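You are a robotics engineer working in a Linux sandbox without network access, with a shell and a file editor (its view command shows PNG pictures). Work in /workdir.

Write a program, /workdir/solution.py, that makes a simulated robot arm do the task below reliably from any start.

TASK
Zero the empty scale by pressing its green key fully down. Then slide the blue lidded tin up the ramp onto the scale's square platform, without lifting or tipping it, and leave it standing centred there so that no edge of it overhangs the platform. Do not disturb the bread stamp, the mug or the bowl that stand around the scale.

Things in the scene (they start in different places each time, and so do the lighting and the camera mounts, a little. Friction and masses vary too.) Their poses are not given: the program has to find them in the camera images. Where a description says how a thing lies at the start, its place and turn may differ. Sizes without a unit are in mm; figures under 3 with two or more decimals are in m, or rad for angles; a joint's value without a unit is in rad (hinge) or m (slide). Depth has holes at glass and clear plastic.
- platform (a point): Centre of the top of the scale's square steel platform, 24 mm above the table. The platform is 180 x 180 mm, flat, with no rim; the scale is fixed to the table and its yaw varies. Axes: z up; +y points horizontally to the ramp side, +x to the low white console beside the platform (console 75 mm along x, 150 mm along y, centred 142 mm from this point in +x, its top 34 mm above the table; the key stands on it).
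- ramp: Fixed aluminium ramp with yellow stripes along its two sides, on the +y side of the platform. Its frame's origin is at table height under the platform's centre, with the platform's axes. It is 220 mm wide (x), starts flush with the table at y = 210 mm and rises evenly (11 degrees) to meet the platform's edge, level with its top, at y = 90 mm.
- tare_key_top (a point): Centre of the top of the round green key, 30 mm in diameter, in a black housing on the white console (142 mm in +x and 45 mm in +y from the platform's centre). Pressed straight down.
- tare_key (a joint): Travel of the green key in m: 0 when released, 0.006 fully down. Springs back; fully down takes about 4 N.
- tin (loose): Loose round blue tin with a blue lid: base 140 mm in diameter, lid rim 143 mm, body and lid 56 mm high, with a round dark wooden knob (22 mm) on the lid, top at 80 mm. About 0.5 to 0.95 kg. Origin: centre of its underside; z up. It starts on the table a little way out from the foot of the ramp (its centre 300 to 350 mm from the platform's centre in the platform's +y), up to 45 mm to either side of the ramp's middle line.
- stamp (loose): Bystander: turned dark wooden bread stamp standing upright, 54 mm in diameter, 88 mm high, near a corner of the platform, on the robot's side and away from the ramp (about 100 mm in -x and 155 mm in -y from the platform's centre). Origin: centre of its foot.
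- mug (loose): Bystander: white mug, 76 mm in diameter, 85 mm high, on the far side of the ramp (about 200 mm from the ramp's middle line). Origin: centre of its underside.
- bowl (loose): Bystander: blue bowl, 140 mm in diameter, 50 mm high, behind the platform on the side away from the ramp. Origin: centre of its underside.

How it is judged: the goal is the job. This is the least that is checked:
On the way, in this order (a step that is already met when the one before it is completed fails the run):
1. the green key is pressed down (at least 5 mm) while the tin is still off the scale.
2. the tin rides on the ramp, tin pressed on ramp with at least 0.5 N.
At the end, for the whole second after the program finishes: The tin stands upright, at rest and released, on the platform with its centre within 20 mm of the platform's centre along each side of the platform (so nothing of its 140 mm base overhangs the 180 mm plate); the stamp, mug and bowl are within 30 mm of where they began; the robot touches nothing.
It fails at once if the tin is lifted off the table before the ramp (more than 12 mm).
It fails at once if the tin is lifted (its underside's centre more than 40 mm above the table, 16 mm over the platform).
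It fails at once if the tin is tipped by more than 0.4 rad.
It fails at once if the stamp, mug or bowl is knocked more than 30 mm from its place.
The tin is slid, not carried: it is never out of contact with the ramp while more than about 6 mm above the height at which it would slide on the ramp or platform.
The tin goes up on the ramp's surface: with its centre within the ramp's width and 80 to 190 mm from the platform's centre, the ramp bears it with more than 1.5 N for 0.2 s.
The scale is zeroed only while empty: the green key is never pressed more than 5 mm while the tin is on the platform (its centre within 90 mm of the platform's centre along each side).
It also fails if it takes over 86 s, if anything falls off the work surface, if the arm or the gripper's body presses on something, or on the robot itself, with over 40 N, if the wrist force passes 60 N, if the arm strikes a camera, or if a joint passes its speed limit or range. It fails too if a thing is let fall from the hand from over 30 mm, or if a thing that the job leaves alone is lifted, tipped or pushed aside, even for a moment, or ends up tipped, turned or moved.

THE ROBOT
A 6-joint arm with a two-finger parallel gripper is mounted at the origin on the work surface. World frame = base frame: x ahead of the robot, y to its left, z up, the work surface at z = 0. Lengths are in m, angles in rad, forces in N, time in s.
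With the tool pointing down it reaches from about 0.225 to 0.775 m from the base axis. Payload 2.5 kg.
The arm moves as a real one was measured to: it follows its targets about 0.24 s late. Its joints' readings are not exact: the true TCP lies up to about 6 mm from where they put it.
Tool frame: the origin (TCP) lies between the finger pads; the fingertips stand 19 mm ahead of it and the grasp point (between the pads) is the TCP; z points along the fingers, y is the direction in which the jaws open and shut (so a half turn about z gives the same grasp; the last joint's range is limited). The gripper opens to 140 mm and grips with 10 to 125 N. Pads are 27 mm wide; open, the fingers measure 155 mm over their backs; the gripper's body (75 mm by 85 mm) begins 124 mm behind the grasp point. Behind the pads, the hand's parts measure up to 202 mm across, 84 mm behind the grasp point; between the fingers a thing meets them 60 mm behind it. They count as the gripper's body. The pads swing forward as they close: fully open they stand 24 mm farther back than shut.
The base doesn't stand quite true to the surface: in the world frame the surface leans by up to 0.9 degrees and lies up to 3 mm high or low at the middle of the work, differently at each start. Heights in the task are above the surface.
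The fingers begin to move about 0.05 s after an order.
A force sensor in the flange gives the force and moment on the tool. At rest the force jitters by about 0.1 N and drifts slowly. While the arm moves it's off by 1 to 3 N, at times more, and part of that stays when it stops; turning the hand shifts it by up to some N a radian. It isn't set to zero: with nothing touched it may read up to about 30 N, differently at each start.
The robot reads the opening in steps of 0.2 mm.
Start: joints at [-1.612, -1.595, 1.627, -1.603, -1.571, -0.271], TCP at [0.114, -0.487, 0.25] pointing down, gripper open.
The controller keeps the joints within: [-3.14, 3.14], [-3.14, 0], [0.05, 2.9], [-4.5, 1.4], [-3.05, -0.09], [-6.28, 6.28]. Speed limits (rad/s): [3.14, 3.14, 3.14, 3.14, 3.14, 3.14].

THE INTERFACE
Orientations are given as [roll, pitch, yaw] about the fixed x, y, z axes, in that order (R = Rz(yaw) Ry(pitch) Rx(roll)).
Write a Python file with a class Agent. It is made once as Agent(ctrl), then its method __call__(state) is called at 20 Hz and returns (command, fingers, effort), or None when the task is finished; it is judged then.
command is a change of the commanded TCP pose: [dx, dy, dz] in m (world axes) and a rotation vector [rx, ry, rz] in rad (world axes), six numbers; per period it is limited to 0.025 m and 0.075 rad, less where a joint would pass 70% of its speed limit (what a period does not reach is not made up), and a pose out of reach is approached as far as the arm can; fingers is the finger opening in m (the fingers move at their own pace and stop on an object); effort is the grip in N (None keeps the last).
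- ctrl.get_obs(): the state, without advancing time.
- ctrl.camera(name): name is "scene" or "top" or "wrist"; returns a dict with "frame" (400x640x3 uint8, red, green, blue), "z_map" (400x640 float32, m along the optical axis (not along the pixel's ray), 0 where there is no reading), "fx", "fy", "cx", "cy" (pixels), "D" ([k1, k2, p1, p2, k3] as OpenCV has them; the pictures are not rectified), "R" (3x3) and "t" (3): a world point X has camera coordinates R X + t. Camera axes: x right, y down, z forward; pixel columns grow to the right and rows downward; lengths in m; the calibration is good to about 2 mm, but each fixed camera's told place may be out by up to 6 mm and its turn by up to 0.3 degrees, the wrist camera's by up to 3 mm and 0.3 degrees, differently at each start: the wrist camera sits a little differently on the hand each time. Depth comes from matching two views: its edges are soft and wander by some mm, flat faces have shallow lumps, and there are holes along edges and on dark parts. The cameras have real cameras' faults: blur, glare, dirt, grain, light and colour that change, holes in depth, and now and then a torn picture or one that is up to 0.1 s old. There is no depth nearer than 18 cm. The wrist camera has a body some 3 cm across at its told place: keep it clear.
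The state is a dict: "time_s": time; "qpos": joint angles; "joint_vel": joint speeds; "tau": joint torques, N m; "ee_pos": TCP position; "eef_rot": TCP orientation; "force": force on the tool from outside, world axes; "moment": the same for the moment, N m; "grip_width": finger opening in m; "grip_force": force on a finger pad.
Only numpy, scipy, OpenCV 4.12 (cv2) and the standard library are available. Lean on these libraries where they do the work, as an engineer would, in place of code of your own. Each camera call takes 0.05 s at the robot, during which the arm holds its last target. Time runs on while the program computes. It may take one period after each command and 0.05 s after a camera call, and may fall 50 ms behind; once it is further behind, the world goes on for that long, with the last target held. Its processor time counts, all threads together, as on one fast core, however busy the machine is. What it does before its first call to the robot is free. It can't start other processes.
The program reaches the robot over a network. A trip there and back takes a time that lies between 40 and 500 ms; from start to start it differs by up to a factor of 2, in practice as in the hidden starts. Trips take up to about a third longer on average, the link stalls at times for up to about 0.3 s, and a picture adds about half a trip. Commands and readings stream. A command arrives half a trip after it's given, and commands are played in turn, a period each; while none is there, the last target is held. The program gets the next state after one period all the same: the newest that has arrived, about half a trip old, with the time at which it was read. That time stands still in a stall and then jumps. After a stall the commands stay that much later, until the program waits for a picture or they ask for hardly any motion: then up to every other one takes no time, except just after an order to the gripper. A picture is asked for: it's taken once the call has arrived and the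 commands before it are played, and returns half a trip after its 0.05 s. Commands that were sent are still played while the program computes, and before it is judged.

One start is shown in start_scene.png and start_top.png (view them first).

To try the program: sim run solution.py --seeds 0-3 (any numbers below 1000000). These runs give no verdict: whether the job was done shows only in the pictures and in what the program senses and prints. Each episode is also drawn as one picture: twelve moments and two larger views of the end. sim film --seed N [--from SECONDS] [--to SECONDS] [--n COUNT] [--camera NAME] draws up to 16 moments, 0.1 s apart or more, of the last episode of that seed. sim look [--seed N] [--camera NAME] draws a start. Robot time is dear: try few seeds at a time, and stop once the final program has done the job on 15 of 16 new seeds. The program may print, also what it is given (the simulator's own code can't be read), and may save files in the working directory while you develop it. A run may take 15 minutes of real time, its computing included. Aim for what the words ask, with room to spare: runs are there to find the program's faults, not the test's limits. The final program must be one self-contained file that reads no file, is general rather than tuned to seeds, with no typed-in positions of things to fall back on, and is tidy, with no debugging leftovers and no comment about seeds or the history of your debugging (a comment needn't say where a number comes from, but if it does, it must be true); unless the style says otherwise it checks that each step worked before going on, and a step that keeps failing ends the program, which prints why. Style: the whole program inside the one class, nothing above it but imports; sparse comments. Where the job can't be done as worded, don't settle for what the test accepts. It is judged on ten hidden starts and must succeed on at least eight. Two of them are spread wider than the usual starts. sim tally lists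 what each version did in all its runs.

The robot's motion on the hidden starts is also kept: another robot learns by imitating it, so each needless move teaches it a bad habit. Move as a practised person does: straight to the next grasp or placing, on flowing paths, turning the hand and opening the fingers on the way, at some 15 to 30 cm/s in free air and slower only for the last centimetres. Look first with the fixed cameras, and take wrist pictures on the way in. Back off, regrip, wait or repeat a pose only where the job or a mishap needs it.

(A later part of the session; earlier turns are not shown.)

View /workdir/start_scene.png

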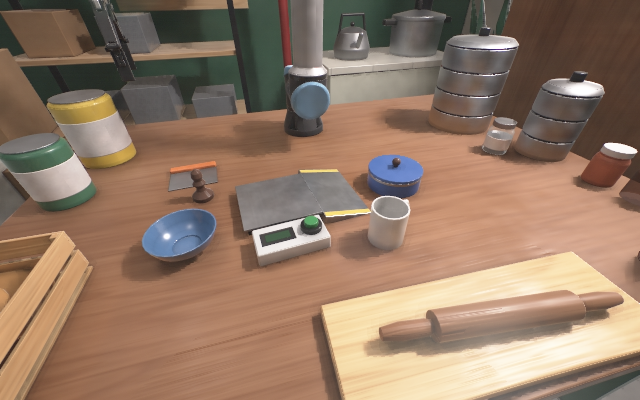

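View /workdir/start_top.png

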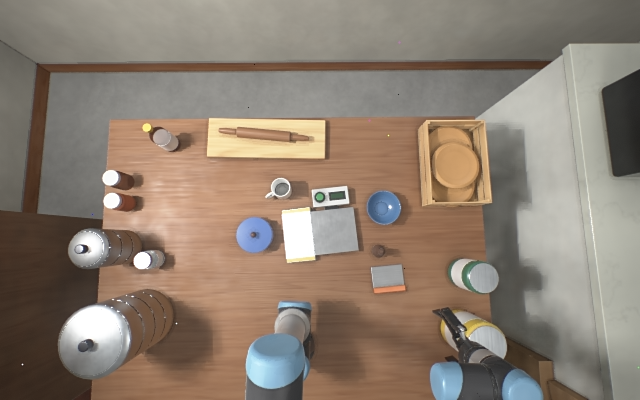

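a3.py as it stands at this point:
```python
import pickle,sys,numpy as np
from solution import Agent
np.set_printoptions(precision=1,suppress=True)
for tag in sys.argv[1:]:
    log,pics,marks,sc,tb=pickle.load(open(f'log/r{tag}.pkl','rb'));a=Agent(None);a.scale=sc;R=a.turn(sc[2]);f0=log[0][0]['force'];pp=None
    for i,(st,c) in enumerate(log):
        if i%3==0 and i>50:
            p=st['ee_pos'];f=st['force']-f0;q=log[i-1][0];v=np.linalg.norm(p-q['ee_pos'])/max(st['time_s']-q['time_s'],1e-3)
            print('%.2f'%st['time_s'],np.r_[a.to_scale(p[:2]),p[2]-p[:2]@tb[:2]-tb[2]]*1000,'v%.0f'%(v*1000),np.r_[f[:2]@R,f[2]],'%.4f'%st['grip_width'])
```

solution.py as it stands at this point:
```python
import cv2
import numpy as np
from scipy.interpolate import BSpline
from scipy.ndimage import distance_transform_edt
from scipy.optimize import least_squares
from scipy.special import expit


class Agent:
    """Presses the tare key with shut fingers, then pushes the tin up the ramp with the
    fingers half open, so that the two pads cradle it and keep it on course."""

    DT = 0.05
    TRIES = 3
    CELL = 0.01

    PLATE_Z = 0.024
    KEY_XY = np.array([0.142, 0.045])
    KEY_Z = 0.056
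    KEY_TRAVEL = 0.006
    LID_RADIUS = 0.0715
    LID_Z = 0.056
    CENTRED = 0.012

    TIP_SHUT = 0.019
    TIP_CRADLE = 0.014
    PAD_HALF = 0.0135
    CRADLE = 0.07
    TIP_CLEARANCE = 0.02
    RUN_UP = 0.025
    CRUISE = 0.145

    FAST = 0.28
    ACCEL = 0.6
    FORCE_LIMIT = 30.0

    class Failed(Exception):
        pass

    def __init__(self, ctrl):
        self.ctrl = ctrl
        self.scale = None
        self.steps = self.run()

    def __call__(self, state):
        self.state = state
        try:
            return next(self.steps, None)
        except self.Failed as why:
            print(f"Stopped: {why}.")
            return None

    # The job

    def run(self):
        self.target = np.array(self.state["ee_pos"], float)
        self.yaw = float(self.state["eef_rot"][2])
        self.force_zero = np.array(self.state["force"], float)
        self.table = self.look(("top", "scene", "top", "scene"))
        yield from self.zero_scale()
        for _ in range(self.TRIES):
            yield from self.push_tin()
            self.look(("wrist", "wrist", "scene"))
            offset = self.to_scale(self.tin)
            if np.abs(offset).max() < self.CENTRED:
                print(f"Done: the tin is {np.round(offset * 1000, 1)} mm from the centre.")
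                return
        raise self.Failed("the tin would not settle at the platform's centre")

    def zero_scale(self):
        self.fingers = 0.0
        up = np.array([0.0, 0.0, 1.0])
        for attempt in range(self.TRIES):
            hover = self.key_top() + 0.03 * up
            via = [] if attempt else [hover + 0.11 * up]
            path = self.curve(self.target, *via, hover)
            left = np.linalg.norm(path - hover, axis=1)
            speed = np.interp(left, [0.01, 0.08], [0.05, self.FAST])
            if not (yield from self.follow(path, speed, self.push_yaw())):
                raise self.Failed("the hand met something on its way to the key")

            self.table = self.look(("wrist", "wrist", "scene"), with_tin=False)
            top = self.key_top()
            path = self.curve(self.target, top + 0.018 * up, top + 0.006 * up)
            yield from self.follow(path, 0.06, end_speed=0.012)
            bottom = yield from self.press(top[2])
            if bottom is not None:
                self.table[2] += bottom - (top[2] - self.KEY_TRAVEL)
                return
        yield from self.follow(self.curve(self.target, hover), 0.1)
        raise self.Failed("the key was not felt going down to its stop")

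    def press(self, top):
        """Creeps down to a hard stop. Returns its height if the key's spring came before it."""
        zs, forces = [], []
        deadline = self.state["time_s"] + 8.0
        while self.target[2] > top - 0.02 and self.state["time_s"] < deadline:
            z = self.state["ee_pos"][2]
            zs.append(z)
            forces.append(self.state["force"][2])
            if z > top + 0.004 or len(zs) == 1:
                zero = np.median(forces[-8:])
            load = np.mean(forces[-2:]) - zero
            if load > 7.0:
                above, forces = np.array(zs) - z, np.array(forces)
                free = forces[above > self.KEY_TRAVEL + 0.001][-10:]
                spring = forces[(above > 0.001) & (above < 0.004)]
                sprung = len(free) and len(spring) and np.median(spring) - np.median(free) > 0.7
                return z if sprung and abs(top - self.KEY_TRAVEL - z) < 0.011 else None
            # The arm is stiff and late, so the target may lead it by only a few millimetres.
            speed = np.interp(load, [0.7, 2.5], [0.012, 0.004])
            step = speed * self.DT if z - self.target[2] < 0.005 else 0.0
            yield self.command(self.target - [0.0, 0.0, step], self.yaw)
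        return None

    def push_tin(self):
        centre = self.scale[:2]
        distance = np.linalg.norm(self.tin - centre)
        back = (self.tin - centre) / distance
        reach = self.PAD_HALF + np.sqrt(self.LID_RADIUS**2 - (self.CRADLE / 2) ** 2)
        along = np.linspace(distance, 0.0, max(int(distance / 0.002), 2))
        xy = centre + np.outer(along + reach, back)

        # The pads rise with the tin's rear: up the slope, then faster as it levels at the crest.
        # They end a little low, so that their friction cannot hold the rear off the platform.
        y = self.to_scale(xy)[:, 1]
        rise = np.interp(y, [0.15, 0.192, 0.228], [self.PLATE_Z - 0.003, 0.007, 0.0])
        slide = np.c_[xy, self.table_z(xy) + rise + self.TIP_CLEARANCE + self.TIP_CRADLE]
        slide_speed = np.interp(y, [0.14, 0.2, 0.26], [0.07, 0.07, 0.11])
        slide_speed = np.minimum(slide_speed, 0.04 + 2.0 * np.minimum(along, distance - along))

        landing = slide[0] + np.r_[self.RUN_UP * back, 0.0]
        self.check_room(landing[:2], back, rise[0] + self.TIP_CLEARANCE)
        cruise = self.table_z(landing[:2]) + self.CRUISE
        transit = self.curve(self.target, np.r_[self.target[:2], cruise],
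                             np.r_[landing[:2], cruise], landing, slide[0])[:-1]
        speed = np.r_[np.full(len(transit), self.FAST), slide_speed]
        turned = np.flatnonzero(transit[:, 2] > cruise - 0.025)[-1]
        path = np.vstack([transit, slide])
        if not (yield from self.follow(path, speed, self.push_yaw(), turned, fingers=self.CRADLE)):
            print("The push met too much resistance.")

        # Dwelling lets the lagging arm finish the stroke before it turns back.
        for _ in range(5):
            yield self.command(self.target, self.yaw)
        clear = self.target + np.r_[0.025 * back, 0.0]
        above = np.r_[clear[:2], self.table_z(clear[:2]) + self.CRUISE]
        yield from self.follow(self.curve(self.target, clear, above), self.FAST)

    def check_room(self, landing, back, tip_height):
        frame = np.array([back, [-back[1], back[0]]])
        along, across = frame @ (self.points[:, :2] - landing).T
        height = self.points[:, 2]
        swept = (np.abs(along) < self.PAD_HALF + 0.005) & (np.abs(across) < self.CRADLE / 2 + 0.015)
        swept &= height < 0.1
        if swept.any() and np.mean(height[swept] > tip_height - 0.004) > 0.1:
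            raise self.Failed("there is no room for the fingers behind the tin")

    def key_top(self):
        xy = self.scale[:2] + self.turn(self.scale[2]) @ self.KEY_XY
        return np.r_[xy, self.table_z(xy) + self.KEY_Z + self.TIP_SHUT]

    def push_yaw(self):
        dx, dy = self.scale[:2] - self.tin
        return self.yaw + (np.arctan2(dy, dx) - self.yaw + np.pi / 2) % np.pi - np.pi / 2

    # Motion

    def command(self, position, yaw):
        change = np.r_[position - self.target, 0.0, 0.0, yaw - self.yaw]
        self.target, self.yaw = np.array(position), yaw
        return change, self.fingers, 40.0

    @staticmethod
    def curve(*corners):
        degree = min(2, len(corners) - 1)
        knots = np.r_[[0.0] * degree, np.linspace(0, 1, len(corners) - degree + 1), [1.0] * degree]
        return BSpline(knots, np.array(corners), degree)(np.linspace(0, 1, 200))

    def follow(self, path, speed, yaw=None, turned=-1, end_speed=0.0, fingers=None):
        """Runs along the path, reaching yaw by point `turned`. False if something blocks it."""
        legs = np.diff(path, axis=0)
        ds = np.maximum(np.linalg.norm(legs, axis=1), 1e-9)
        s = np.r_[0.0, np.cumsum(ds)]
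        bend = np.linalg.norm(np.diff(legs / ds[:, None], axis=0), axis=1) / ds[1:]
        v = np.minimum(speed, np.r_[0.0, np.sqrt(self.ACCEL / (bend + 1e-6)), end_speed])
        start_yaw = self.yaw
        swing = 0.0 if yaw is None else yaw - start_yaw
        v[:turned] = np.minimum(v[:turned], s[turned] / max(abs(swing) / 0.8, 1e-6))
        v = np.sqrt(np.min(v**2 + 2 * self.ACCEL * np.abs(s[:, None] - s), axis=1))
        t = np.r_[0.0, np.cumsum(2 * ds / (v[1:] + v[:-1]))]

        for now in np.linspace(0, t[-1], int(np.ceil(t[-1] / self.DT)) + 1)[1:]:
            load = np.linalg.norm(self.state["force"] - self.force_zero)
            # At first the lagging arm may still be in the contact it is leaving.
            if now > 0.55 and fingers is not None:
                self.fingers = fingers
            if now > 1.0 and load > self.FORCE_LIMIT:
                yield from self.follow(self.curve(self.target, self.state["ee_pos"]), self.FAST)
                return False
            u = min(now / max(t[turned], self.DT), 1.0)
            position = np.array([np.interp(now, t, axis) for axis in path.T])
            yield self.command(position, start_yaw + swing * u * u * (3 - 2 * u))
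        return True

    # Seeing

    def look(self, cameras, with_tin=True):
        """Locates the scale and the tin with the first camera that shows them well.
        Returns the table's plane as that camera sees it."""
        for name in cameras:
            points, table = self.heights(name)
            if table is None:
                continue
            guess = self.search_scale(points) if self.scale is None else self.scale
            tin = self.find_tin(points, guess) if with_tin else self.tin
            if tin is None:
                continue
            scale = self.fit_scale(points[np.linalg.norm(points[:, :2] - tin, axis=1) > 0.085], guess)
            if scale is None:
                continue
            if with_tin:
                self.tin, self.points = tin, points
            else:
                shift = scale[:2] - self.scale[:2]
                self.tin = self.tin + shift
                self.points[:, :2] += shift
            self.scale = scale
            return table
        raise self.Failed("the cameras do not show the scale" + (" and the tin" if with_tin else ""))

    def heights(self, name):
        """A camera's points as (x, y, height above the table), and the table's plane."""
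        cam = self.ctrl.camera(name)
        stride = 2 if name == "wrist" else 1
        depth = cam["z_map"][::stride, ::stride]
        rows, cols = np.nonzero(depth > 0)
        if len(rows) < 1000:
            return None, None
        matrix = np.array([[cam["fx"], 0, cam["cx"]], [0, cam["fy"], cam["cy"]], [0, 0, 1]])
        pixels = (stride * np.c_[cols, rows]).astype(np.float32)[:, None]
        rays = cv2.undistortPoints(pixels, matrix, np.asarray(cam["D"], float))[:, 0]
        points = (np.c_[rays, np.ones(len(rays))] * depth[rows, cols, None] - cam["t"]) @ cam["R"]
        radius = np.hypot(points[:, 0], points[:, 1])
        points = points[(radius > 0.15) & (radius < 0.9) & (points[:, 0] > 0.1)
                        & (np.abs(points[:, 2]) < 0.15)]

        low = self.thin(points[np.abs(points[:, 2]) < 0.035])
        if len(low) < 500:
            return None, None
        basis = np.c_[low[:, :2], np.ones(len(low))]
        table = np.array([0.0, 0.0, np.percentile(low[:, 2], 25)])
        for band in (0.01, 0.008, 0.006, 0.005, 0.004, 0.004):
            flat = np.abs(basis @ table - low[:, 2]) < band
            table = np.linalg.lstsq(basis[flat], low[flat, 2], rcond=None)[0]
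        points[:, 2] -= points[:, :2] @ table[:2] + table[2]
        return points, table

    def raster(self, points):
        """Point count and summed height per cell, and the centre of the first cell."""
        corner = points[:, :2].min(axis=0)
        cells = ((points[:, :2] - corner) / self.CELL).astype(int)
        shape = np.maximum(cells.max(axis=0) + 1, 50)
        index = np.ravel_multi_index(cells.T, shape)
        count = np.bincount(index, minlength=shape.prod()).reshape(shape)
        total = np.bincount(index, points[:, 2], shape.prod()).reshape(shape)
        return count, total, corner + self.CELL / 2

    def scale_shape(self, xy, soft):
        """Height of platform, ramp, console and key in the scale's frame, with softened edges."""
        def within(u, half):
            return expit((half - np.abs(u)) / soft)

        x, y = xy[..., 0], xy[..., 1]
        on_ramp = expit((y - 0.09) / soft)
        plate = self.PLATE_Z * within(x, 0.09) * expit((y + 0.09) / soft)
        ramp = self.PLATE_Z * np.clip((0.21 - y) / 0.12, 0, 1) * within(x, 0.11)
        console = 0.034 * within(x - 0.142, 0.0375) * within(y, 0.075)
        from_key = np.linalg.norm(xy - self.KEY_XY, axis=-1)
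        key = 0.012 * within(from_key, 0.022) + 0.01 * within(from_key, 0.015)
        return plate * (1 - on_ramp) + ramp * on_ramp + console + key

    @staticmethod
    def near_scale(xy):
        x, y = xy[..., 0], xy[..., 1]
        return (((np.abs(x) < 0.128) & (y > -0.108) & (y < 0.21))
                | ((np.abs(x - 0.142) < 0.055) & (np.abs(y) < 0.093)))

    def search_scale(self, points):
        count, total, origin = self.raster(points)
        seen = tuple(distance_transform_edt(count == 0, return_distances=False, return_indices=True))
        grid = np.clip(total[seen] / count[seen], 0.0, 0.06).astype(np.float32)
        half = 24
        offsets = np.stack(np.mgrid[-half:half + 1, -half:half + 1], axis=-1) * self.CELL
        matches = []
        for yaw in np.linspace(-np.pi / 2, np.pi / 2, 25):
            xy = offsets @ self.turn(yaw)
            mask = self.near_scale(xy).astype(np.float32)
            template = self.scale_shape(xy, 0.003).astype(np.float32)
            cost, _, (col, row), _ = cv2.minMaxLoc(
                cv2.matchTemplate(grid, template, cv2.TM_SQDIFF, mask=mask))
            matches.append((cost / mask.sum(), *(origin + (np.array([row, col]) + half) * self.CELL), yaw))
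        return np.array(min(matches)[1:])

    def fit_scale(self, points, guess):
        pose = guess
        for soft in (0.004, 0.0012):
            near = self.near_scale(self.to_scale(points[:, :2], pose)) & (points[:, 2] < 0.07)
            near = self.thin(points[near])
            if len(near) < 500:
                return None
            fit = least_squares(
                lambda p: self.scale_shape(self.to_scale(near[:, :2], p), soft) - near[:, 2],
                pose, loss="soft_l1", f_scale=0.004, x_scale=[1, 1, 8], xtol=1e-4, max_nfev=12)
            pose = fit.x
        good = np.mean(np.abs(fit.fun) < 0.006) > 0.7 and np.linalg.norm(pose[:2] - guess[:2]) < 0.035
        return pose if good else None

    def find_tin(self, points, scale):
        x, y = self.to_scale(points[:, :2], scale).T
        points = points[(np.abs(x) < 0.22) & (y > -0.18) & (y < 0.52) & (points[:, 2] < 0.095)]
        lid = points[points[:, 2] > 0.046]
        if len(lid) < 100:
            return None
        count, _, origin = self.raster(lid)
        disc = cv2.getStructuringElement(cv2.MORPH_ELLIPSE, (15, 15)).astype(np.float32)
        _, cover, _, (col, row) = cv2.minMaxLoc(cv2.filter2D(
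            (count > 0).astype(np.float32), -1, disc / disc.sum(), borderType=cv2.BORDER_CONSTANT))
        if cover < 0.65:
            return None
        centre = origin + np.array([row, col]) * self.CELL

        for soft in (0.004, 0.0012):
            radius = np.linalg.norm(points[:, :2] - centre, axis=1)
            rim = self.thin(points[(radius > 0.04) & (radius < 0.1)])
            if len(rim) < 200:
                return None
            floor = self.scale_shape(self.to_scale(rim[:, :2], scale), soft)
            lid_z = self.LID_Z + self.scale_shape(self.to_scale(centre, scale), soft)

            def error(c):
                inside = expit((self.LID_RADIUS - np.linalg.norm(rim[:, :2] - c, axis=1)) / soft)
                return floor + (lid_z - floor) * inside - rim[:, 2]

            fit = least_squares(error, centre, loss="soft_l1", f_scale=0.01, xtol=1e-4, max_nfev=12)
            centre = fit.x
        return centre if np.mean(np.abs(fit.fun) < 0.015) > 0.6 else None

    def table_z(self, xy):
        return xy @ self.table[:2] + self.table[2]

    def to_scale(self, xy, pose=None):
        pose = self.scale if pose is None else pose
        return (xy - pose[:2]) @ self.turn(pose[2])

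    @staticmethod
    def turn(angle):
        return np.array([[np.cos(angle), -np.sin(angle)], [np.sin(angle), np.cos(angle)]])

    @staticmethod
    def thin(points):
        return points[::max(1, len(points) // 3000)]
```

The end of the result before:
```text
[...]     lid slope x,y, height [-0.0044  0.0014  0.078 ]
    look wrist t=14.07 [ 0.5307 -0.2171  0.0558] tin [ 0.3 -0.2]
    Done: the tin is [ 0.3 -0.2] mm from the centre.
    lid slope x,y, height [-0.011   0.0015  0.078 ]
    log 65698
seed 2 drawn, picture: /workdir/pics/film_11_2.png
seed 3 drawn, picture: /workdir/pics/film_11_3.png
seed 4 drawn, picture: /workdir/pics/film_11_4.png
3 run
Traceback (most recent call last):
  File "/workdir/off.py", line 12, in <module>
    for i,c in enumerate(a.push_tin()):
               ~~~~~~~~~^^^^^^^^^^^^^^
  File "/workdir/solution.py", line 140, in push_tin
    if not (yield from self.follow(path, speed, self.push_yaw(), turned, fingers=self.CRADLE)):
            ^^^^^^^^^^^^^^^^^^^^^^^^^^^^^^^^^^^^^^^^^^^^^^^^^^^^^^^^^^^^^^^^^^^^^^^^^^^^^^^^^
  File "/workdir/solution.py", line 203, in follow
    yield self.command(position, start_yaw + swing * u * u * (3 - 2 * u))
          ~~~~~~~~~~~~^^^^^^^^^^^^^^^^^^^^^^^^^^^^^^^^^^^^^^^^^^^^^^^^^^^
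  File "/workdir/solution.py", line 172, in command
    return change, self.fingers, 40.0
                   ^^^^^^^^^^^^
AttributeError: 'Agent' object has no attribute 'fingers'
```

```bash
cd /workdir; python - <<'E'
s=open('solution.py').read()
s=s.replace('''        self.fingers = 0.0
        up =''','''        up =''').replace('''        self.scale = None
        self.steps''','''        self.scale = None
        self.fingers = 0.0
        self.steps''')
open('solution.py','w').write(s)
E
cat > inj.txt <<'E'
_Dev=Agent
class Agent(_Dev):
    nlook=0; npush=0
    def case(s): return {29452:0,4818:1,2278:2}['%d'%abs(s.log[0][0]['force'][0]*1e4) and int(abs(s.log[0][0]['force'][0]*1e4))]
    def look(s,*a,**k):
        s.nlook+=1
        if s.nlook==3 and s.case()==0: s.scale=s.true
        r=super().look(*a,**k)
        if s.nlook==2 and s.case()==0:
            s.true=s.scale.copy(); s.scale=s.scale+np.r_[s.turn(s.scale[2])@[0,-.045],0]
        return r
    def push_tin(s):
        s.npush+=1; true=s.scale.copy()
        if s.npush==1: s.scale=true+np.r_[s.turn(true[2])@[[-.005,-.018],[.018,.002],[0,.06]][s.case()],0]
        if s.npush==1 and s.case()==2:
            ts=s.to_scale; s.to_scale=lambda xy,pose=None: ts(xy,true)
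        yield from super().push_tin()
        s.__dict__.pop('to_scale',None); s.scale=true
E
cat solution.py wrap.txt inj.txt > dev.py; sim run dev.py --seeds 0-2
```

```text
seed 0: ran (24.14 s, 0.15 s of it while the program computed)
  peaks (forces smoothed over 0.04 s; joint_speed as a share of its limit): {'wrist_N': 19.62, 'joint_speed': 0.22}
  printed:
    look top t=0.00 [ 0.4637 -0.0449  0.1189] tin [-22.1 334.4]
    look wrist t=3.70 [ 0.4621 -0.0459  0.1358] tin [-16.4 334.8]
    press t=7.32 took 2.45 None
    look wrist t=8.12 [ 0.461  -0.0449  0.1357] tin [-16.5 334.8]
    press t=11.13 took 1.80 -0.6
    look wrist t=19.13 [ 0.4622 -0.0442  0.1367] tin [ -4.7 -14.1]
    look wrist t=22.43 [ 0.4601 -0.0428  0.1279] tin [2.4 0.2]
    Done: the tin is [2.4 0.2] mm from the centre.
    log 29452
seed 1: ran (15.65 s, 0.29 s of it while the program computed)
  peaks (forces smoothed over 0.04 s; joint_speed as a share of its limit): {'wrist_N': 19.81, 'joint_speed': 0.2}
  printed:
    look top t=0.00 [ 0.5299 -0.105   0.1395] tin [-15.6 323.8]
    look wrist t=3.73 [ 0.5397 -0.1125  0.1542] tin [-10.9 324. ]
    press t=6.26 took 1.85 -1.5
    look wrist t=14.01 [ 0.5399 -0.1112  0.1546] tin [20.9  4.6]
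    Stopped: there is no room for the fingers behind the tin.
    log 4818
seed 2: ran (18.07 s, 0.29 s of it while the program computed)
  peaks (forces smoothed over 0.04 s; joint_speed as a share of its limit): {'wrist_N': 14.87, 'joint_speed': 0.21}
  printed:
    look top t=0.00 [ 0.4961 -0.0502  0.099 ] tin [-34.6 306.8]
    look wrist t=3.85 [ 0.491  -0.0495  0.1137] tin [-30.1 307.3]
    press t=6.53 took 1.95 -0.1
    look wrist t=13.23 [ 0.4914 -0.0467  0.1117] tin [-1.1 62.3]
    look wrist t=16.56 [ 0.4914 -0.0486  0.1159] tin [2.1 6.1]
    Done: the tin is [2.1 6.1] mm from the centre.
    log 2278
seed 0 drawn, picture: /workdir/pics/film_14_0.png
seed 1 drawn, picture: /workdir/pics/film_14_1.png
seed 2 drawn, picture: /workdir/pics/film_14_2.png
3 run
```

```bash
cd /workdir; cat > ed.py <<'E'
s=open('solution.py').read()
def rep(a,b):
    global s
    assert s.count(a)==1,a
    s=s.replace(a,b)
rep('''        slide = np.c_[xy, self.table_z(xy) + rise + self.TIP_CLEARANCE + self.TIP_CRADLE]
''','''        tips = np.maximum(rise + self.TIP_CLEARANCE, self.tallest_behind(xy[0], back) + 0.008)
        if tips[0] > rise[0] + self.LID_Z - 0.009:
            raise self.Failed("there is no room for the fingers behind the tin")
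        slide = np.c_[xy, self.table_z(xy) + tips + self.TIP_CRADLE]
''')
rep('''        self.check_room(landing[:2], back, rise[0] + self.TIP_CLEARANCE)
''','')
a=s.index('    def check_room');b=s.index('    def key_top')
s=s[:a]+'''    def tallest_behind(self, contact, back):
        """Height of whatever stands under the fingers' run-up to the tin."""
        xy, height = self.points[:, :2], self.points[:, 2]
        along, across = np.array([back, [-back[1], back[0]]]) @ (xy - contact).T
        swept = ((along > -self.PAD_HALF) & (along < self.RUN_UP + self.PAD_HALF + 0.005)
                 & (np.abs(across) < self.CRADLE / 2 + 0.015) & (height < 0.1)
                 & (np.linalg.norm(xy - self.tin, axis=1) > self.LID_RADIUS + 0.015))
        return np.percentile(height[swept], 98) if swept.any() else 0.0

'''+s[b:]
open('solution.py','w').write(s)
E
python ed.py; cat > off2.py <<'E'
import pickle,glob,numpy as np
from solution import Agent
import solution
np.set_printoptions(precision=4,suppress=True)
ls=solution.least_squares; last=[]
def L(*a,**k):
    r=ls(*a,**k); last.append(r); return r
solution.least_squares=L
mm=solution.cv2.minMaxLoc; cov=[]
class CV:
    def __getattr__(s,n): return getattr(cv2,n)
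    def minMaxLoc(s,x): r=mm(x); cov.append(r); return r
import cv2; solution.cv2=CV()
for f in sorted(glob.glob('log/r*.pkl')):
    log,pics,marks,sc,tb=pickle.load(open(f,'rb'))
    it=iter(pics)
    class C:
        def camera(s,n): return cur
    a=Agent(C());out=f
    for k,(n,i,cur) in enumerate(pics):
        wt=k==0 or i>marks[-1][1]
        try: a.look((n,),wt)
        except Agent.Failed: out+=' FAIL'; continue
        out+=' | %s in %.2f'%(n,np.mean(np.abs(last[-1].fun)<.006))
        if wt:
            b=a.tin-a.scale[:2];b/=np.linalg.norm(b)
            out+=' cov %.2f tin %.2f tall %.0f'%(cov[-1][1],np.mean(np.abs(last[-3].fun)<.015),1000*a.tallest_behind(a.tin+.076*b,b))
    n0,n1,top=marks[-1];z=np.array([s['ee_pos'][2] for s,_ in log[n0:n1+1]]);F=np.array([s['force'][2] for s,_ in log[n0:n1+1]]);ab=z-z[-1]
    out+=' | spring %.1f'%(np.median(F[(ab>.001)&(ab<.004)])-np.median(F[ab>.007][-10:]))
    print(out)
E
python off2.py; cat solution.py wrap.txt inj.txt > dev.py; sim run dev.py --seeds 1
```

```text
log/r2278.pkl | top in 0.84 cov 0.93 tin 0.93 tall 6 | wrist in 0.96 | wrist in 0.93 cov 0.99 tin 0.97 tall 21 | wrist in 0.92 cov 1.00 tin 0.97 tall 25 | spring 3.1
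log/r24551.pkl | top in 0.85 cov 0.93 tin 0.92 tall 8 | wrist in 0.96 | scene in 0.86 cov 0.99 tin 0.72 tall 64 | wrist in 0.92 cov 0.99 tin 0.94 tall 27 | scene in 0.87 cov 0.98 tin 0.80 tall 36 | spring 3.5
log/r29452.pkl | top in 0.86 cov 0.92 tin 0.95 tall 8 | wrist in 0.95 | wrist in 0.95 | wrist in 0.92 cov 0.99 tin 0.96 tall 25 | wrist in 0.82 cov 0.75 tin 0.85 tall 46 | spring 3.0
log/r4818.pkl | top in 0.84 cov 0.94 tin 0.94 tall 8 | wrist in 0.96 | wrist in 0.95 cov 1.00 tin 0.96 tall 55 | spring 2.1
log/r65698.pkl | top in 0.83 cov 0.92 tin 0.93 tall 7 | wrist in 0.95 | scene in 0.86 cov 0.98 tin 0.74 tall 89 | wrist in 0.92 cov 1.00 tin 0.93 tall 35 | scene in 0.87 cov 0.98 tin 0.80 tall 62 | spring 3.0
seed 1: ran (19.6 s, 0.19 s of it while the program computed)
  peaks (forces smoothed over 0.04 s; joint_speed as a share of its limit): {'wrist_N': 19.81, 'joint_speed': 0.35}
  printed:
    look top t=0.00 [ 0.5299 -0.105   0.1395] tin [-15.6 323.8]
    look wrist t=3.73 [ 0.5397 -0.1125  0.1542] tin [-10.9 324. ]
    press t=6.26 took 1.85 -1.5
    look wrist t=14.01 [ 0.5399 -0.1112  0.1546] tin [20.9  4.6]
    look wrist t=18.06 [ 0.5393 -0.1175  0.1543] tin [6.8 2.9]
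    Done: the tin is [6.8 2.9] mm from the centre.
    log 4818
seed 1 drawn, picture: /workdir/pics/film_15_1.png
1 run
```

View /workdir/pics/film_15_1.png

```bash
cd /workdir; python a3.py 4818 | tail -28; cat solution.py; awk 'length>105' solution.py
```

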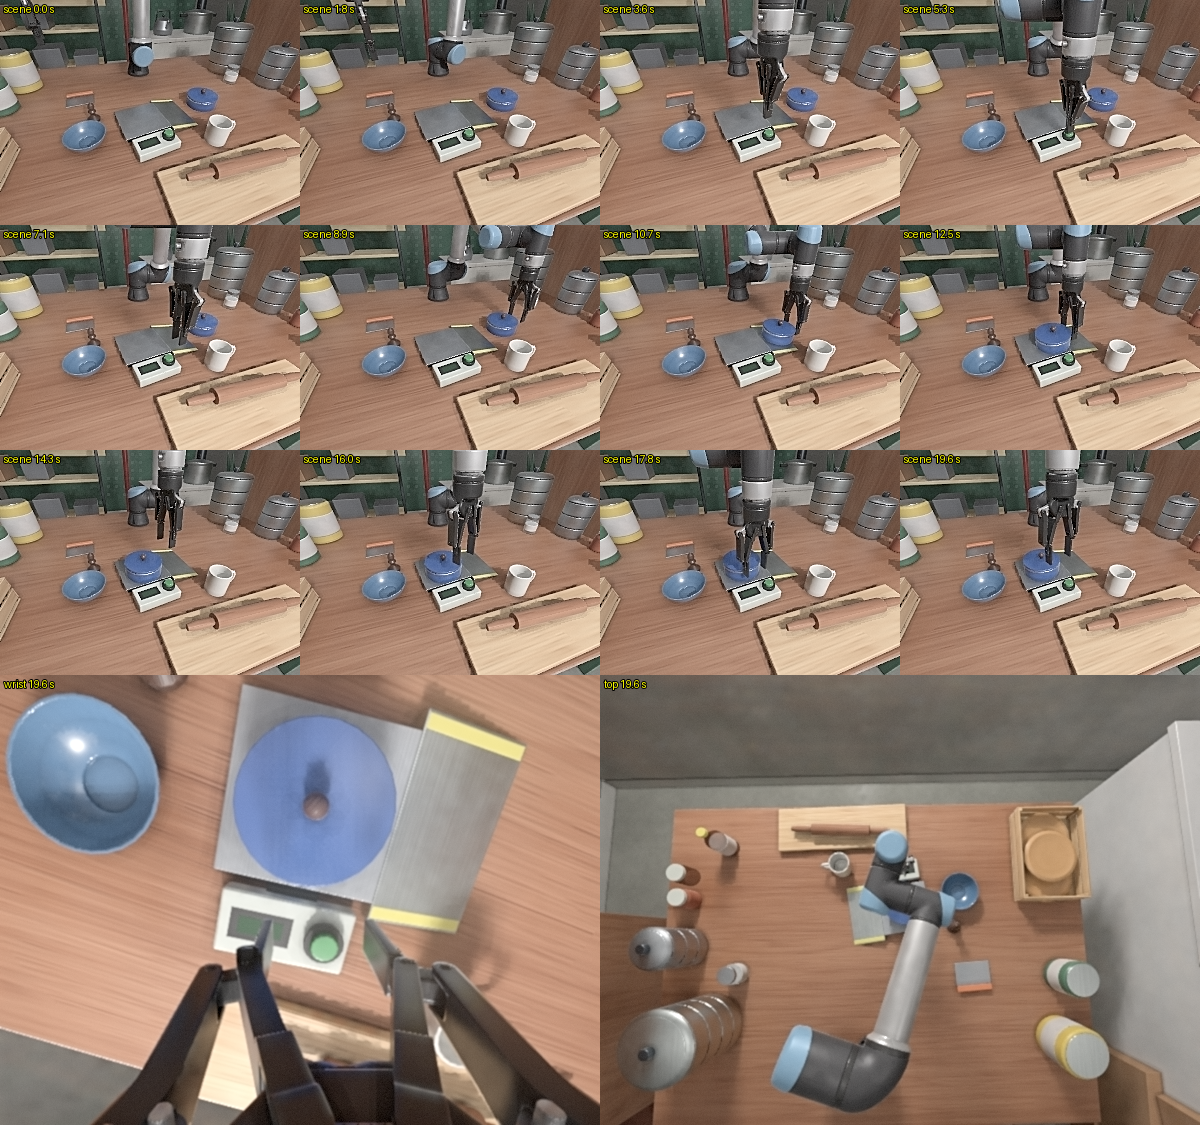

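```text
13.76 [11.2 96.1 70.2] v121 [ 1.2  0.5 -1.5] 0.0700
13.89 [ 11.1 101.6  90.7] v173 [-0.2 -0.4 -1.2] 0.0700
14.26 [ 10.6 106.8 137.7] v110 [-0.1 -0.   0.8] 0.0700
14.41 [ 10.4 107.1 142.7] v22 [-0.   1.  -0.4] 0.0700
14.56 [ 12.3 105.9 144.3] v26 [ 0.2  1.7 -0.4] 0.0700
14.70 [ 17.9 102.2 144.8] v56 [ 0.5  0.3 -0.1] 0.0700
14.86 [ 26.7  96.2 144.9] v71 [-1.   0.2  0.3] 0.0700
15.01 [ 36.1  89.9 145. ] v76 [-1.9 -1.1  0.4] 0.0700
15.16 [ 45.7  83.4 145. ] v78 [-2.6  0.3 -0.7] 0.0700
15.31 [ 55.3  76.9 145. ] v78 [-3.9  0.1 -1.2] 0.0700
15.46 [ 65.   70.4 145. ] v78 [-5.1 -0.9  0.2] 0.0700
15.61 [ 74.7  63.8 144.6] v78 [-6.1  0.3 -0.7] 0.0700
15.75 [ 83.2  58.1 143.7] v66 [-7.   1.7 -0.7] 0.0700
15.90 [ 91.2  52.7 142.3] v67 [-7.7  1.6 -1.4] 0.0700
16.06 [100.3  46.6 139.3] v74 [-8.5  0.  -0.6] 0.0700
16.20 [108.2  41.2 134.6] v75 [-9.4  2.3  0.8] 0.0700
16.36 [115.3  36.4 126.3] v77 [-9.3  2.5  0.6] 0.0700
16.51 [118.6  33.8 112.7] v107 [-9.5  1.5  0.4] 0.0700
16.66 [115.7  32.   95.3] v116 [-8.7  2.3  0.4] 0.0700
16.81 [106.8  29.6  83.8] v90 [-9.5  2.8 -0.3] 0.0700
16.95 [98.4 27.7 79.4] v61 [-9.4  2.4  0.4] 0.0700
17.11 [90.1 25.7 78. ] v52 [-6.6  2.5  1. ] 0.0700
17.26 [82.7 24.1 77.7] v46 [-7.1  2.2  1.8] 0.0700
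17.39 [78.7 23.2 77.7] v23 [-6.1  2.4  1.8] 0.0700
17.56 [77.  22.8 77.6] v3 [-6.8  2.8  2.5] 0.0700
17.71 [79.8 23.6 78.5] v37 [-9.2  3.3 -1.2] 0.0700
17.86 [87.5 25.3 86.8] v98 [-7.9  2.5 -0.3] 0.0700
18.00 [ 94.5  26.6 104.7] v148 [-8.3  2.4  0. ] 0.0700
import cv2
import numpy as np
from scipy.interpolate import BSpline
from scipy.ndimage import distance_transform_edt
from scipy.optimize import least_squares
from scipy.special import expit


class Agent:
    """Presses the tare key with shut fingers, then pushes the tin up the ramp with the
    fingers half open, so that the two pads cradle it and keep it on course."""

    DT = 0.05
    TRIES = 3
    CELL = 0.01

    PLATE_Z = 0.024
    KEY_XY = np.array([0.142, 0.045])
    KEY_Z = 0.056
    KEY_TRAVEL = 0.006
    LID_RADIUS = 0.0715
    LID_Z = 0.056
    CENTRED = 0.012

    TIP_SHUT = 0.019
    TIP_CRADLE = 0.014
    PAD_HALF = 0.0135
    CRADLE = 0.07
    TIP_CLEARANCE = 0.02
    RUN_UP = 0.025
    CRUISE = 0.145

    FAST = 0.28
    ACCEL = 0.6
    FORCE_LIMIT = 30.0

    class Failed(Exception):
        pass

    def __init__(self, ctrl):
        self.ctrl = ctrl
        self.scale = None
        self.fingers = 0.0
        self.steps = self.run()

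    def __call__(self, state):
        self.state = state
        try:
            return next(self.steps, None)
        except self.Failed as why:
            print(f"Stopped: {why}.")
            return None

    # The job

    def run(self):
        self.target = np.array(self.state["ee_pos"], float)
        self.yaw = float(self.state["eef_rot"][2])
        self.force_zero = np.array(self.state["force"], float)
        self.table = self.look(("top", "scene", "top", "scene"))
        yield from self.zero_scale()
        for _ in range(self.TRIES):
            yield from self.push_tin()
            self.look(("wrist", "wrist", "scene"))
            offset = self.to_scale(self.tin)
            if np.abs(offset).max() < self.CENTRED:
                print(f"Done: the tin is {np.round(offset * 1000, 1)} mm from the centre.")
                return
        raise self.Failed("the tin would not settle at the platform's centre")

    def zero_scale(self):
        up = np.array([0.0, 0.0, 1.0])
        for attempt in range(self.TRIES):
            hover = self.key_top() + 0.03 * up
            via = [] if attempt else [hover + 0.11 * up]
            path = self.curve(self.target, *via, hover)
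            left = np.linalg.norm(path - hover, axis=1)
            speed = np.interp(left, [0.01, 0.08], [0.05, self.FAST])
            if not (yield from self.follow(path, speed, self.push_yaw())):
                raise self.Failed("the hand met something on its way to the key")

            self.table = self.look(("wrist", "wrist", "scene"), with_tin=False)
            top = self.key_top()
            path = self.curve(self.target, top + 0.018 * up, top + 0.006 * up)
            yield from self.follow(path, 0.06, end_speed=0.012)
            bottom = yield from self.press(top[2])
            if bottom is not None:
                self.table[2] += bottom - (top[2] - self.KEY_TRAVEL)
                return
        yield from self.follow(self.curve(self.target, hover), 0.1)
        raise self.Failed("the key was not felt going down to its stop")

    def press(self, top):
        """Creeps down to a hard stop. Returns its height if the key's spring came before it."""
        zs, forces = [], []
        deadline = self.state["time_s"] + 8.0
        while self.target[2] > top - 0.02 and self.state["time_s"] < deadline:
            z = self.state["ee_pos"][2]
            zs.append(z)
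            forces.append(self.state["force"][2])
            if z > top + 0.004 or len(zs) == 1:
                zero = np.median(forces[-8:])
            load = np.mean(forces[-2:]) - zero
            if load > 7.0:
                above, forces = np.array(zs) - z, np.array(forces)
                free = forces[above > self.KEY_TRAVEL + 0.001][-10:]
                spring = forces[(above > 0.001) & (above < 0.004)]
                sprung = len(free) and len(spring) and np.median(spring) - np.median(free) > 0.7
                return z if sprung and abs(top - self.KEY_TRAVEL - z) < 0.011 else None
            # The arm is stiff and late, so the target may lead it by only a few millimetres.
            speed = np.interp(load, [0.7, 2.5], [0.012, 0.004])
            step = speed * self.DT if z - self.target[2] < 0.005 else 0.0
            yield self.command(self.target - [0.0, 0.0, step], self.yaw)
        return None

    def push_tin(self):
        centre = self.scale[:2]
        distance = np.linalg.norm(self.tin - centre)
        back = (self.tin - centre) / distance
        reach = self.PAD_HALF + np.sqrt(self.LID_RADIUS**2 - (self.CRADLE / 2) ** 2)
        along = np.linspace(distance, 0.0, max(int(distance / 0.002), 2))
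        xy = centre + np.outer(along + reach, back)

        # The pads rise with the tin's rear: up the slope, then faster as it levels at the crest.
        # They end a little low, so that their friction cannot hold the rear off the platform.
        y = self.to_scale(xy)[:, 1]
        rise = np.interp(y, [0.15, 0.192, 0.228], [self.PLATE_Z - 0.003, 0.007, 0.0])
        tips = np.maximum(rise + self.TIP_CLEARANCE, self.tallest_behind(xy[0], back) + 0.008)
        if tips[0] > rise[0] + self.LID_Z - 0.009:
            raise self.Failed("there is no room for the fingers behind the tin")
        slide = np.c_[xy, self.table_z(xy) + tips + self.TIP_CRADLE]
        slide_speed = np.interp(y, [0.14, 0.2, 0.26], [0.07, 0.07, 0.11])
        slide_speed = np.minimum(slide_speed, 0.04 + 2.0 * np.minimum(along, distance - along))

        landing = slide[0] + np.r_[self.RUN_UP * back, 0.0]
        cruise = self.table_z(landing[:2]) + self.CRUISE
        transit = self.curve(self.target, np.r_[self.target[:2], cruise],
                             np.r_[landing[:2], cruise], landing, slide[0])[:-1]
        speed = np.r_[np.full(len(transit), self.FAST), slide_speed]
        turned = np.flatnonzero(transit[:, 2] > cruise - 0.025)[-1]
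        path = np.vstack([transit, slide])
        if not (yield from self.follow(path, speed, self.push_yaw(), turned, fingers=self.CRADLE)):
            print("The push met too much resistance.")

        # Dwelling lets the lagging arm finish the stroke before it turns back.
        for _ in range(5):
            yield self.command(self.target, self.yaw)
        clear = self.target + np.r_[0.025 * back, 0.0]
        above = np.r_[clear[:2], self.table_z(clear[:2]) + self.CRUISE]
        yield from self.follow(self.curve(self.target, clear, above), self.FAST)

    def tallest_behind(self, contact, back):
        """Height of whatever stands under the fingers' run-up to the tin."""
        xy, height = self.points[:, :2], self.points[:, 2]
        along, across = np.array([back, [-back[1], back[0]]]) @ (xy - contact).T
        swept = ((along > -self.PAD_HALF) & (along < self.RUN_UP + self.PAD_HALF + 0.005)
                 & (np.abs(across) < self.CRADLE / 2 + 0.015) & (height < 0.1)
                 & (np.linalg.norm(xy - self.tin, axis=1) > self.LID_RADIUS + 0.015))
        return np.percentile(height[swept], 98) if swept.any() else 0.0

    def key_top(self):
        xy = self.scale[:2] + self.turn(self.scale[2]) @ self.KEY_XY
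        return np.r_[xy, self.table_z(xy) + self.KEY_Z + self.TIP_SHUT]

    def push_yaw(self):
        dx, dy = self.scale[:2] - self.tin
        return self.yaw + (np.arctan2(dy, dx) - self.yaw + np.pi / 2) % np.pi - np.pi / 2

    # Motion

    def command(self, position, yaw):
        change = np.r_[position - self.target, 0.0, 0.0, yaw - self.yaw]
        self.target, self.yaw = np.array(position), yaw
        return change, self.fingers, 40.0

    @staticmethod
    def curve(*corners):
        degree = min(2, len(corners) - 1)
        knots = np.r_[[0.0] * degree, np.linspace(0, 1, len(corners) - degree + 1), [1.0] * degree]
        return BSpline(knots, np.array(corners), degree)(np.linspace(0, 1, 200))

    def follow(self, path, speed, yaw=None, turned=-1, end_speed=0.0, fingers=None):
        """Runs along the path, reaching yaw by point `turned`. False if something blocks it."""
        legs = np.diff(path, axis=0)
        ds = np.maximum(np.linalg.norm(legs, axis=1), 1e-9)
        s = np.r_[0.0, np.cumsum(ds)]
        bend = np.linalg.norm(np.diff(legs / ds[:, None], axis=0), axis=1) / ds[1:]
        v = np.minimum(speed, np.r_[0.0, np.sqrt(self.ACCEL / (bend + 1e-6)), end_speed])
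        start_yaw = self.yaw
        swing = 0.0 if yaw is None else yaw - start_yaw
        v[:turned] = np.minimum(v[:turned], s[turned] / max(abs(swing) / 0.8, 1e-6))
        v = np.sqrt(np.min(v**2 + 2 * self.ACCEL * np.abs(s[:, None] - s), axis=1))
        t = np.r_[0.0, np.cumsum(2 * ds / (v[1:] + v[:-1]))]

        for now in np.linspace(0, t[-1], int(np.ceil(t[-1] / self.DT)) + 1)[1:]:
            load = np.linalg.norm(self.state["force"] - self.force_zero)
            # At first the lagging arm may still be in the contact it is leaving.
            if now > 0.55 and fingers is not None:
                self.fingers = fingers
            if now > 1.0 and load > self.FORCE_LIMIT:
                yield from self.follow(self.curve(self.target, self.state["ee_pos"]), self.FAST)
                return False
            u = min(now / max(t[turned], self.DT), 1.0)
            position = np.array([np.interp(now, t, axis) for axis in path.T])
            yield self.command(position, start_yaw + swing * u * u * (3 - 2 * u))
        return True

    # Seeing

    def look(self, cameras, with_tin=True):
        """Locates the scale and the tin with the first camera that shows them well.
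        Returns the table's plane as that camera sees it."""
        for name in cameras:
            points, table = self.heights(name)
            if table is None:
                continue
            guess = self.search_scale(points) if self.scale is None else self.scale
            tin = self.find_tin(points, guess) if with_tin else self.tin
            if tin is None:
                continue
            scale = self.fit_scale(points[np.linalg.norm(points[:, :2] - tin, axis=1) > 0.085], guess)
            if scale is None:
                continue
            if with_tin:
                self.tin, self.points = tin, points
            else:
                shift = scale[:2] - self.scale[:2]
                self.tin = self.tin + shift
                self.points[:, :2] += shift
            self.scale = scale
            return table
        raise self.Failed("the cameras do not show the scale" + (" and the tin" if with_tin else ""))

    def heights(self, name):
        """A camera's points as (x, y, height above the table), and the table's plane."""
        cam = self.ctrl.camera(name)
        stride = 2 if name == "wrist" else 1
        depth = cam["z_map"][::stride, ::stride]
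        rows, cols = np.nonzero(depth > 0)
        if len(rows) < 1000:
            return None, None
        matrix = np.array([[cam["fx"], 0, cam["cx"]], [0, cam["fy"], cam["cy"]], [0, 0, 1]])
        pixels = (stride * np.c_[cols, rows]).astype(np.float32)[:, None]
        rays = cv2.undistortPoints(pixels, matrix, np.asarray(cam["D"], float))[:, 0]
        points = (np.c_[rays, np.ones(len(rays))] * depth[rows, cols, None] - cam["t"]) @ cam["R"]
        radius = np.hypot(points[:, 0], points[:, 1])
        points = points[(radius > 0.15) & (radius < 0.9) & (points[:, 0] > 0.1)
                        & (np.abs(points[:, 2]) < 0.15)]

        low = self.thin(points[np.abs(points[:, 2]) < 0.035])
        if len(low) < 500:
            return None, None
        basis = np.c_[low[:, :2], np.ones(len(low))]
        table = np.array([0.0, 0.0, np.percentile(low[:, 2], 25)])
        for band in (0.01, 0.008, 0.006, 0.005, 0.004, 0.004):
            flat = np.abs(basis @ table - low[:, 2]) < band
            table = np.linalg.lstsq(basis[flat], low[flat, 2], rcond=None)[0]
        points[:, 2] -= points[:, :2] @ table[:2] + table[2]
        return points, table

    def raster(self, points):
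        """Point count and summed height per cell, and the centre of the first cell."""
        corner = points[:, :2].min(axis=0)
        cells = ((points[:, :2] - corner) / self.CELL).astype(int)
        shape = np.maximum(cells.max(axis=0) + 1, 50)
        index = np.ravel_multi_index(cells.T, shape)
        count = np.bincount(index, minlength=shape.prod()).reshape(shape)
        total = np.bincount(index, points[:, 2], shape.prod()).reshape(shape)
        return count, total, corner + self.CELL / 2

    def scale_shape(self, xy, soft):
        """Height of platform, ramp, console and key in the scale's frame, with softened edges."""
        def within(u, half):
            return expit((half - np.abs(u)) / soft)

        x, y = xy[..., 0], xy[..., 1]
        on_ramp = expit((y - 0.09) / soft)
        plate = self.PLATE_Z * within(x, 0.09) * expit((y + 0.09) / soft)
        ramp = self.PLATE_Z * np.clip((0.21 - y) / 0.12, 0, 1) * within(x, 0.11)
        console = 0.034 * within(x - 0.142, 0.0375) * within(y, 0.075)
        from_key = np.linalg.norm(xy - self.KEY_XY, axis=-1)
        key = 0.012 * within(from_key, 0.022) + 0.01 * within(from_key, 0.015)
        return plate * (1 - on_ramp) + ramp * on_ramp + console + key

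    @staticmethod
    def near_scale(xy):
        x, y = xy[..., 0], xy[..., 1]
        return (((np.abs(x) < 0.128) & (y > -0.108) & (y < 0.21))
                | ((np.abs(x - 0.142) < 0.055) & (np.abs(y) < 0.093)))

    def search_scale(self, points):
        count, total, origin = self.raster(points)
        seen = tuple(distance_transform_edt(count == 0, return_distances=False, return_indices=True))
        grid = np.clip(total[seen] / count[seen], 0.0, 0.06).astype(np.float32)
        half = 24
        offsets = np.stack(np.mgrid[-half:half + 1, -half:half + 1], axis=-1) * self.CELL
        matches = []
        for yaw in np.linspace(-np.pi / 2, np.pi / 2, 25):
            xy = offsets @ self.turn(yaw)
            mask = self.near_scale(xy).astype(np.float32)
            template = self.scale_shape(xy, 0.003).astype(np.float32)
            cost, _, (col, row), _ = cv2.minMaxLoc(
                cv2.matchTemplate(grid, template, cv2.TM_SQDIFF, mask=mask))
            matches.append((cost / mask.sum(), *(origin + (np.array([row, col]) + half) * self.CELL), yaw))
        return np.array(min(matches)[1:])

    def fit_scale(self, points, guess):
        pose = guess
        for soft in (0.004, 0.0012):
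            near = self.near_scale(self.to_scale(points[:, :2], pose)) & (points[:, 2] < 0.07)
            near = self.thin(points[near])
            if len(near) < 500:
                return None
            fit = least_squares(
                lambda p: self.scale_shape(self.to_scale(near[:, :2], p), soft) - near[:, 2],
                pose, loss="soft_l1", f_scale=0.004, x_scale=[1, 1, 8], xtol=1e-4, max_nfev=12)
            pose = fit.x
        good = np.mean(np.abs(fit.fun) < 0.006) > 0.7 and np.linalg.norm(pose[:2] - guess[:2]) < 0.035
        return pose if good else None

    def find_tin(self, points, scale):
        x, y = self.to_scale(points[:, :2], scale).T
        points = points[(np.abs(x) < 0.22) & (y > -0.18) & (y < 0.52) & (points[:, 2] < 0.095)]
        lid = points[points[:, 2] > 0.046]
        if len(lid) < 100:
            return None
        count, _, origin = self.raster(lid)
        disc = cv2.getStructuringElement(cv2.MORPH_ELLIPSE, (15, 15)).astype(np.float32)
        _, cover, _, (col, row) = cv2.minMaxLoc(cv2.filter2D(
            (count > 0).astype(np.float32), -1, disc / disc.sum(), borderType=cv2.BORDER_CONSTANT))
        if cover < 0.65:
            return None
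        centre = origin + np.array([row, col]) * self.CELL

        for soft in (0.004, 0.0012):
            radius = np.linalg.norm(points[:, :2] - centre, axis=1)
            rim = self.thin(points[(radius > 0.04) & (radius < 0.1)])
            if len(rim) < 200:
                return None
            floor = self.scale_shape(self.to_scale(rim[:, :2], scale), soft)
            lid_z = self.LID_Z + self.scale_shape(self.to_scale(centre, scale), soft)

            def error(c):
                inside = expit((self.LID_RADIUS - np.linalg.norm(rim[:, :2] - c, axis=1)) / soft)
                return floor + (lid_z - floor) * inside - rim[:, 2]

            fit = least_squares(error, centre, loss="soft_l1", f_scale=0.01, xtol=1e-4, max_nfev=12)
            centre = fit.x
        return centre if np.mean(np.abs(fit.fun) < 0.015) > 0.6 else None

    def table_z(self, xy):
        return xy @ self.table[:2] + self.table[2]

    def to_scale(self, xy, pose=None):
        pose = self.scale if pose is None else pose
        return (xy - pose[:2]) @ self.turn(pose[2])

    @staticmethod
    def turn(angle):
        return np.array([[np.cos(angle), -np.sin(angle)], [np.sin(angle), np.cos(angle)]])

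    @staticmethod
    def thin(points):
        return points[::max(1, len(points) // 3000)]
            matches.append((cost / mask.sum(), *(origin + (np.array([row, col]) + half) * self.CELL), yaw))
```

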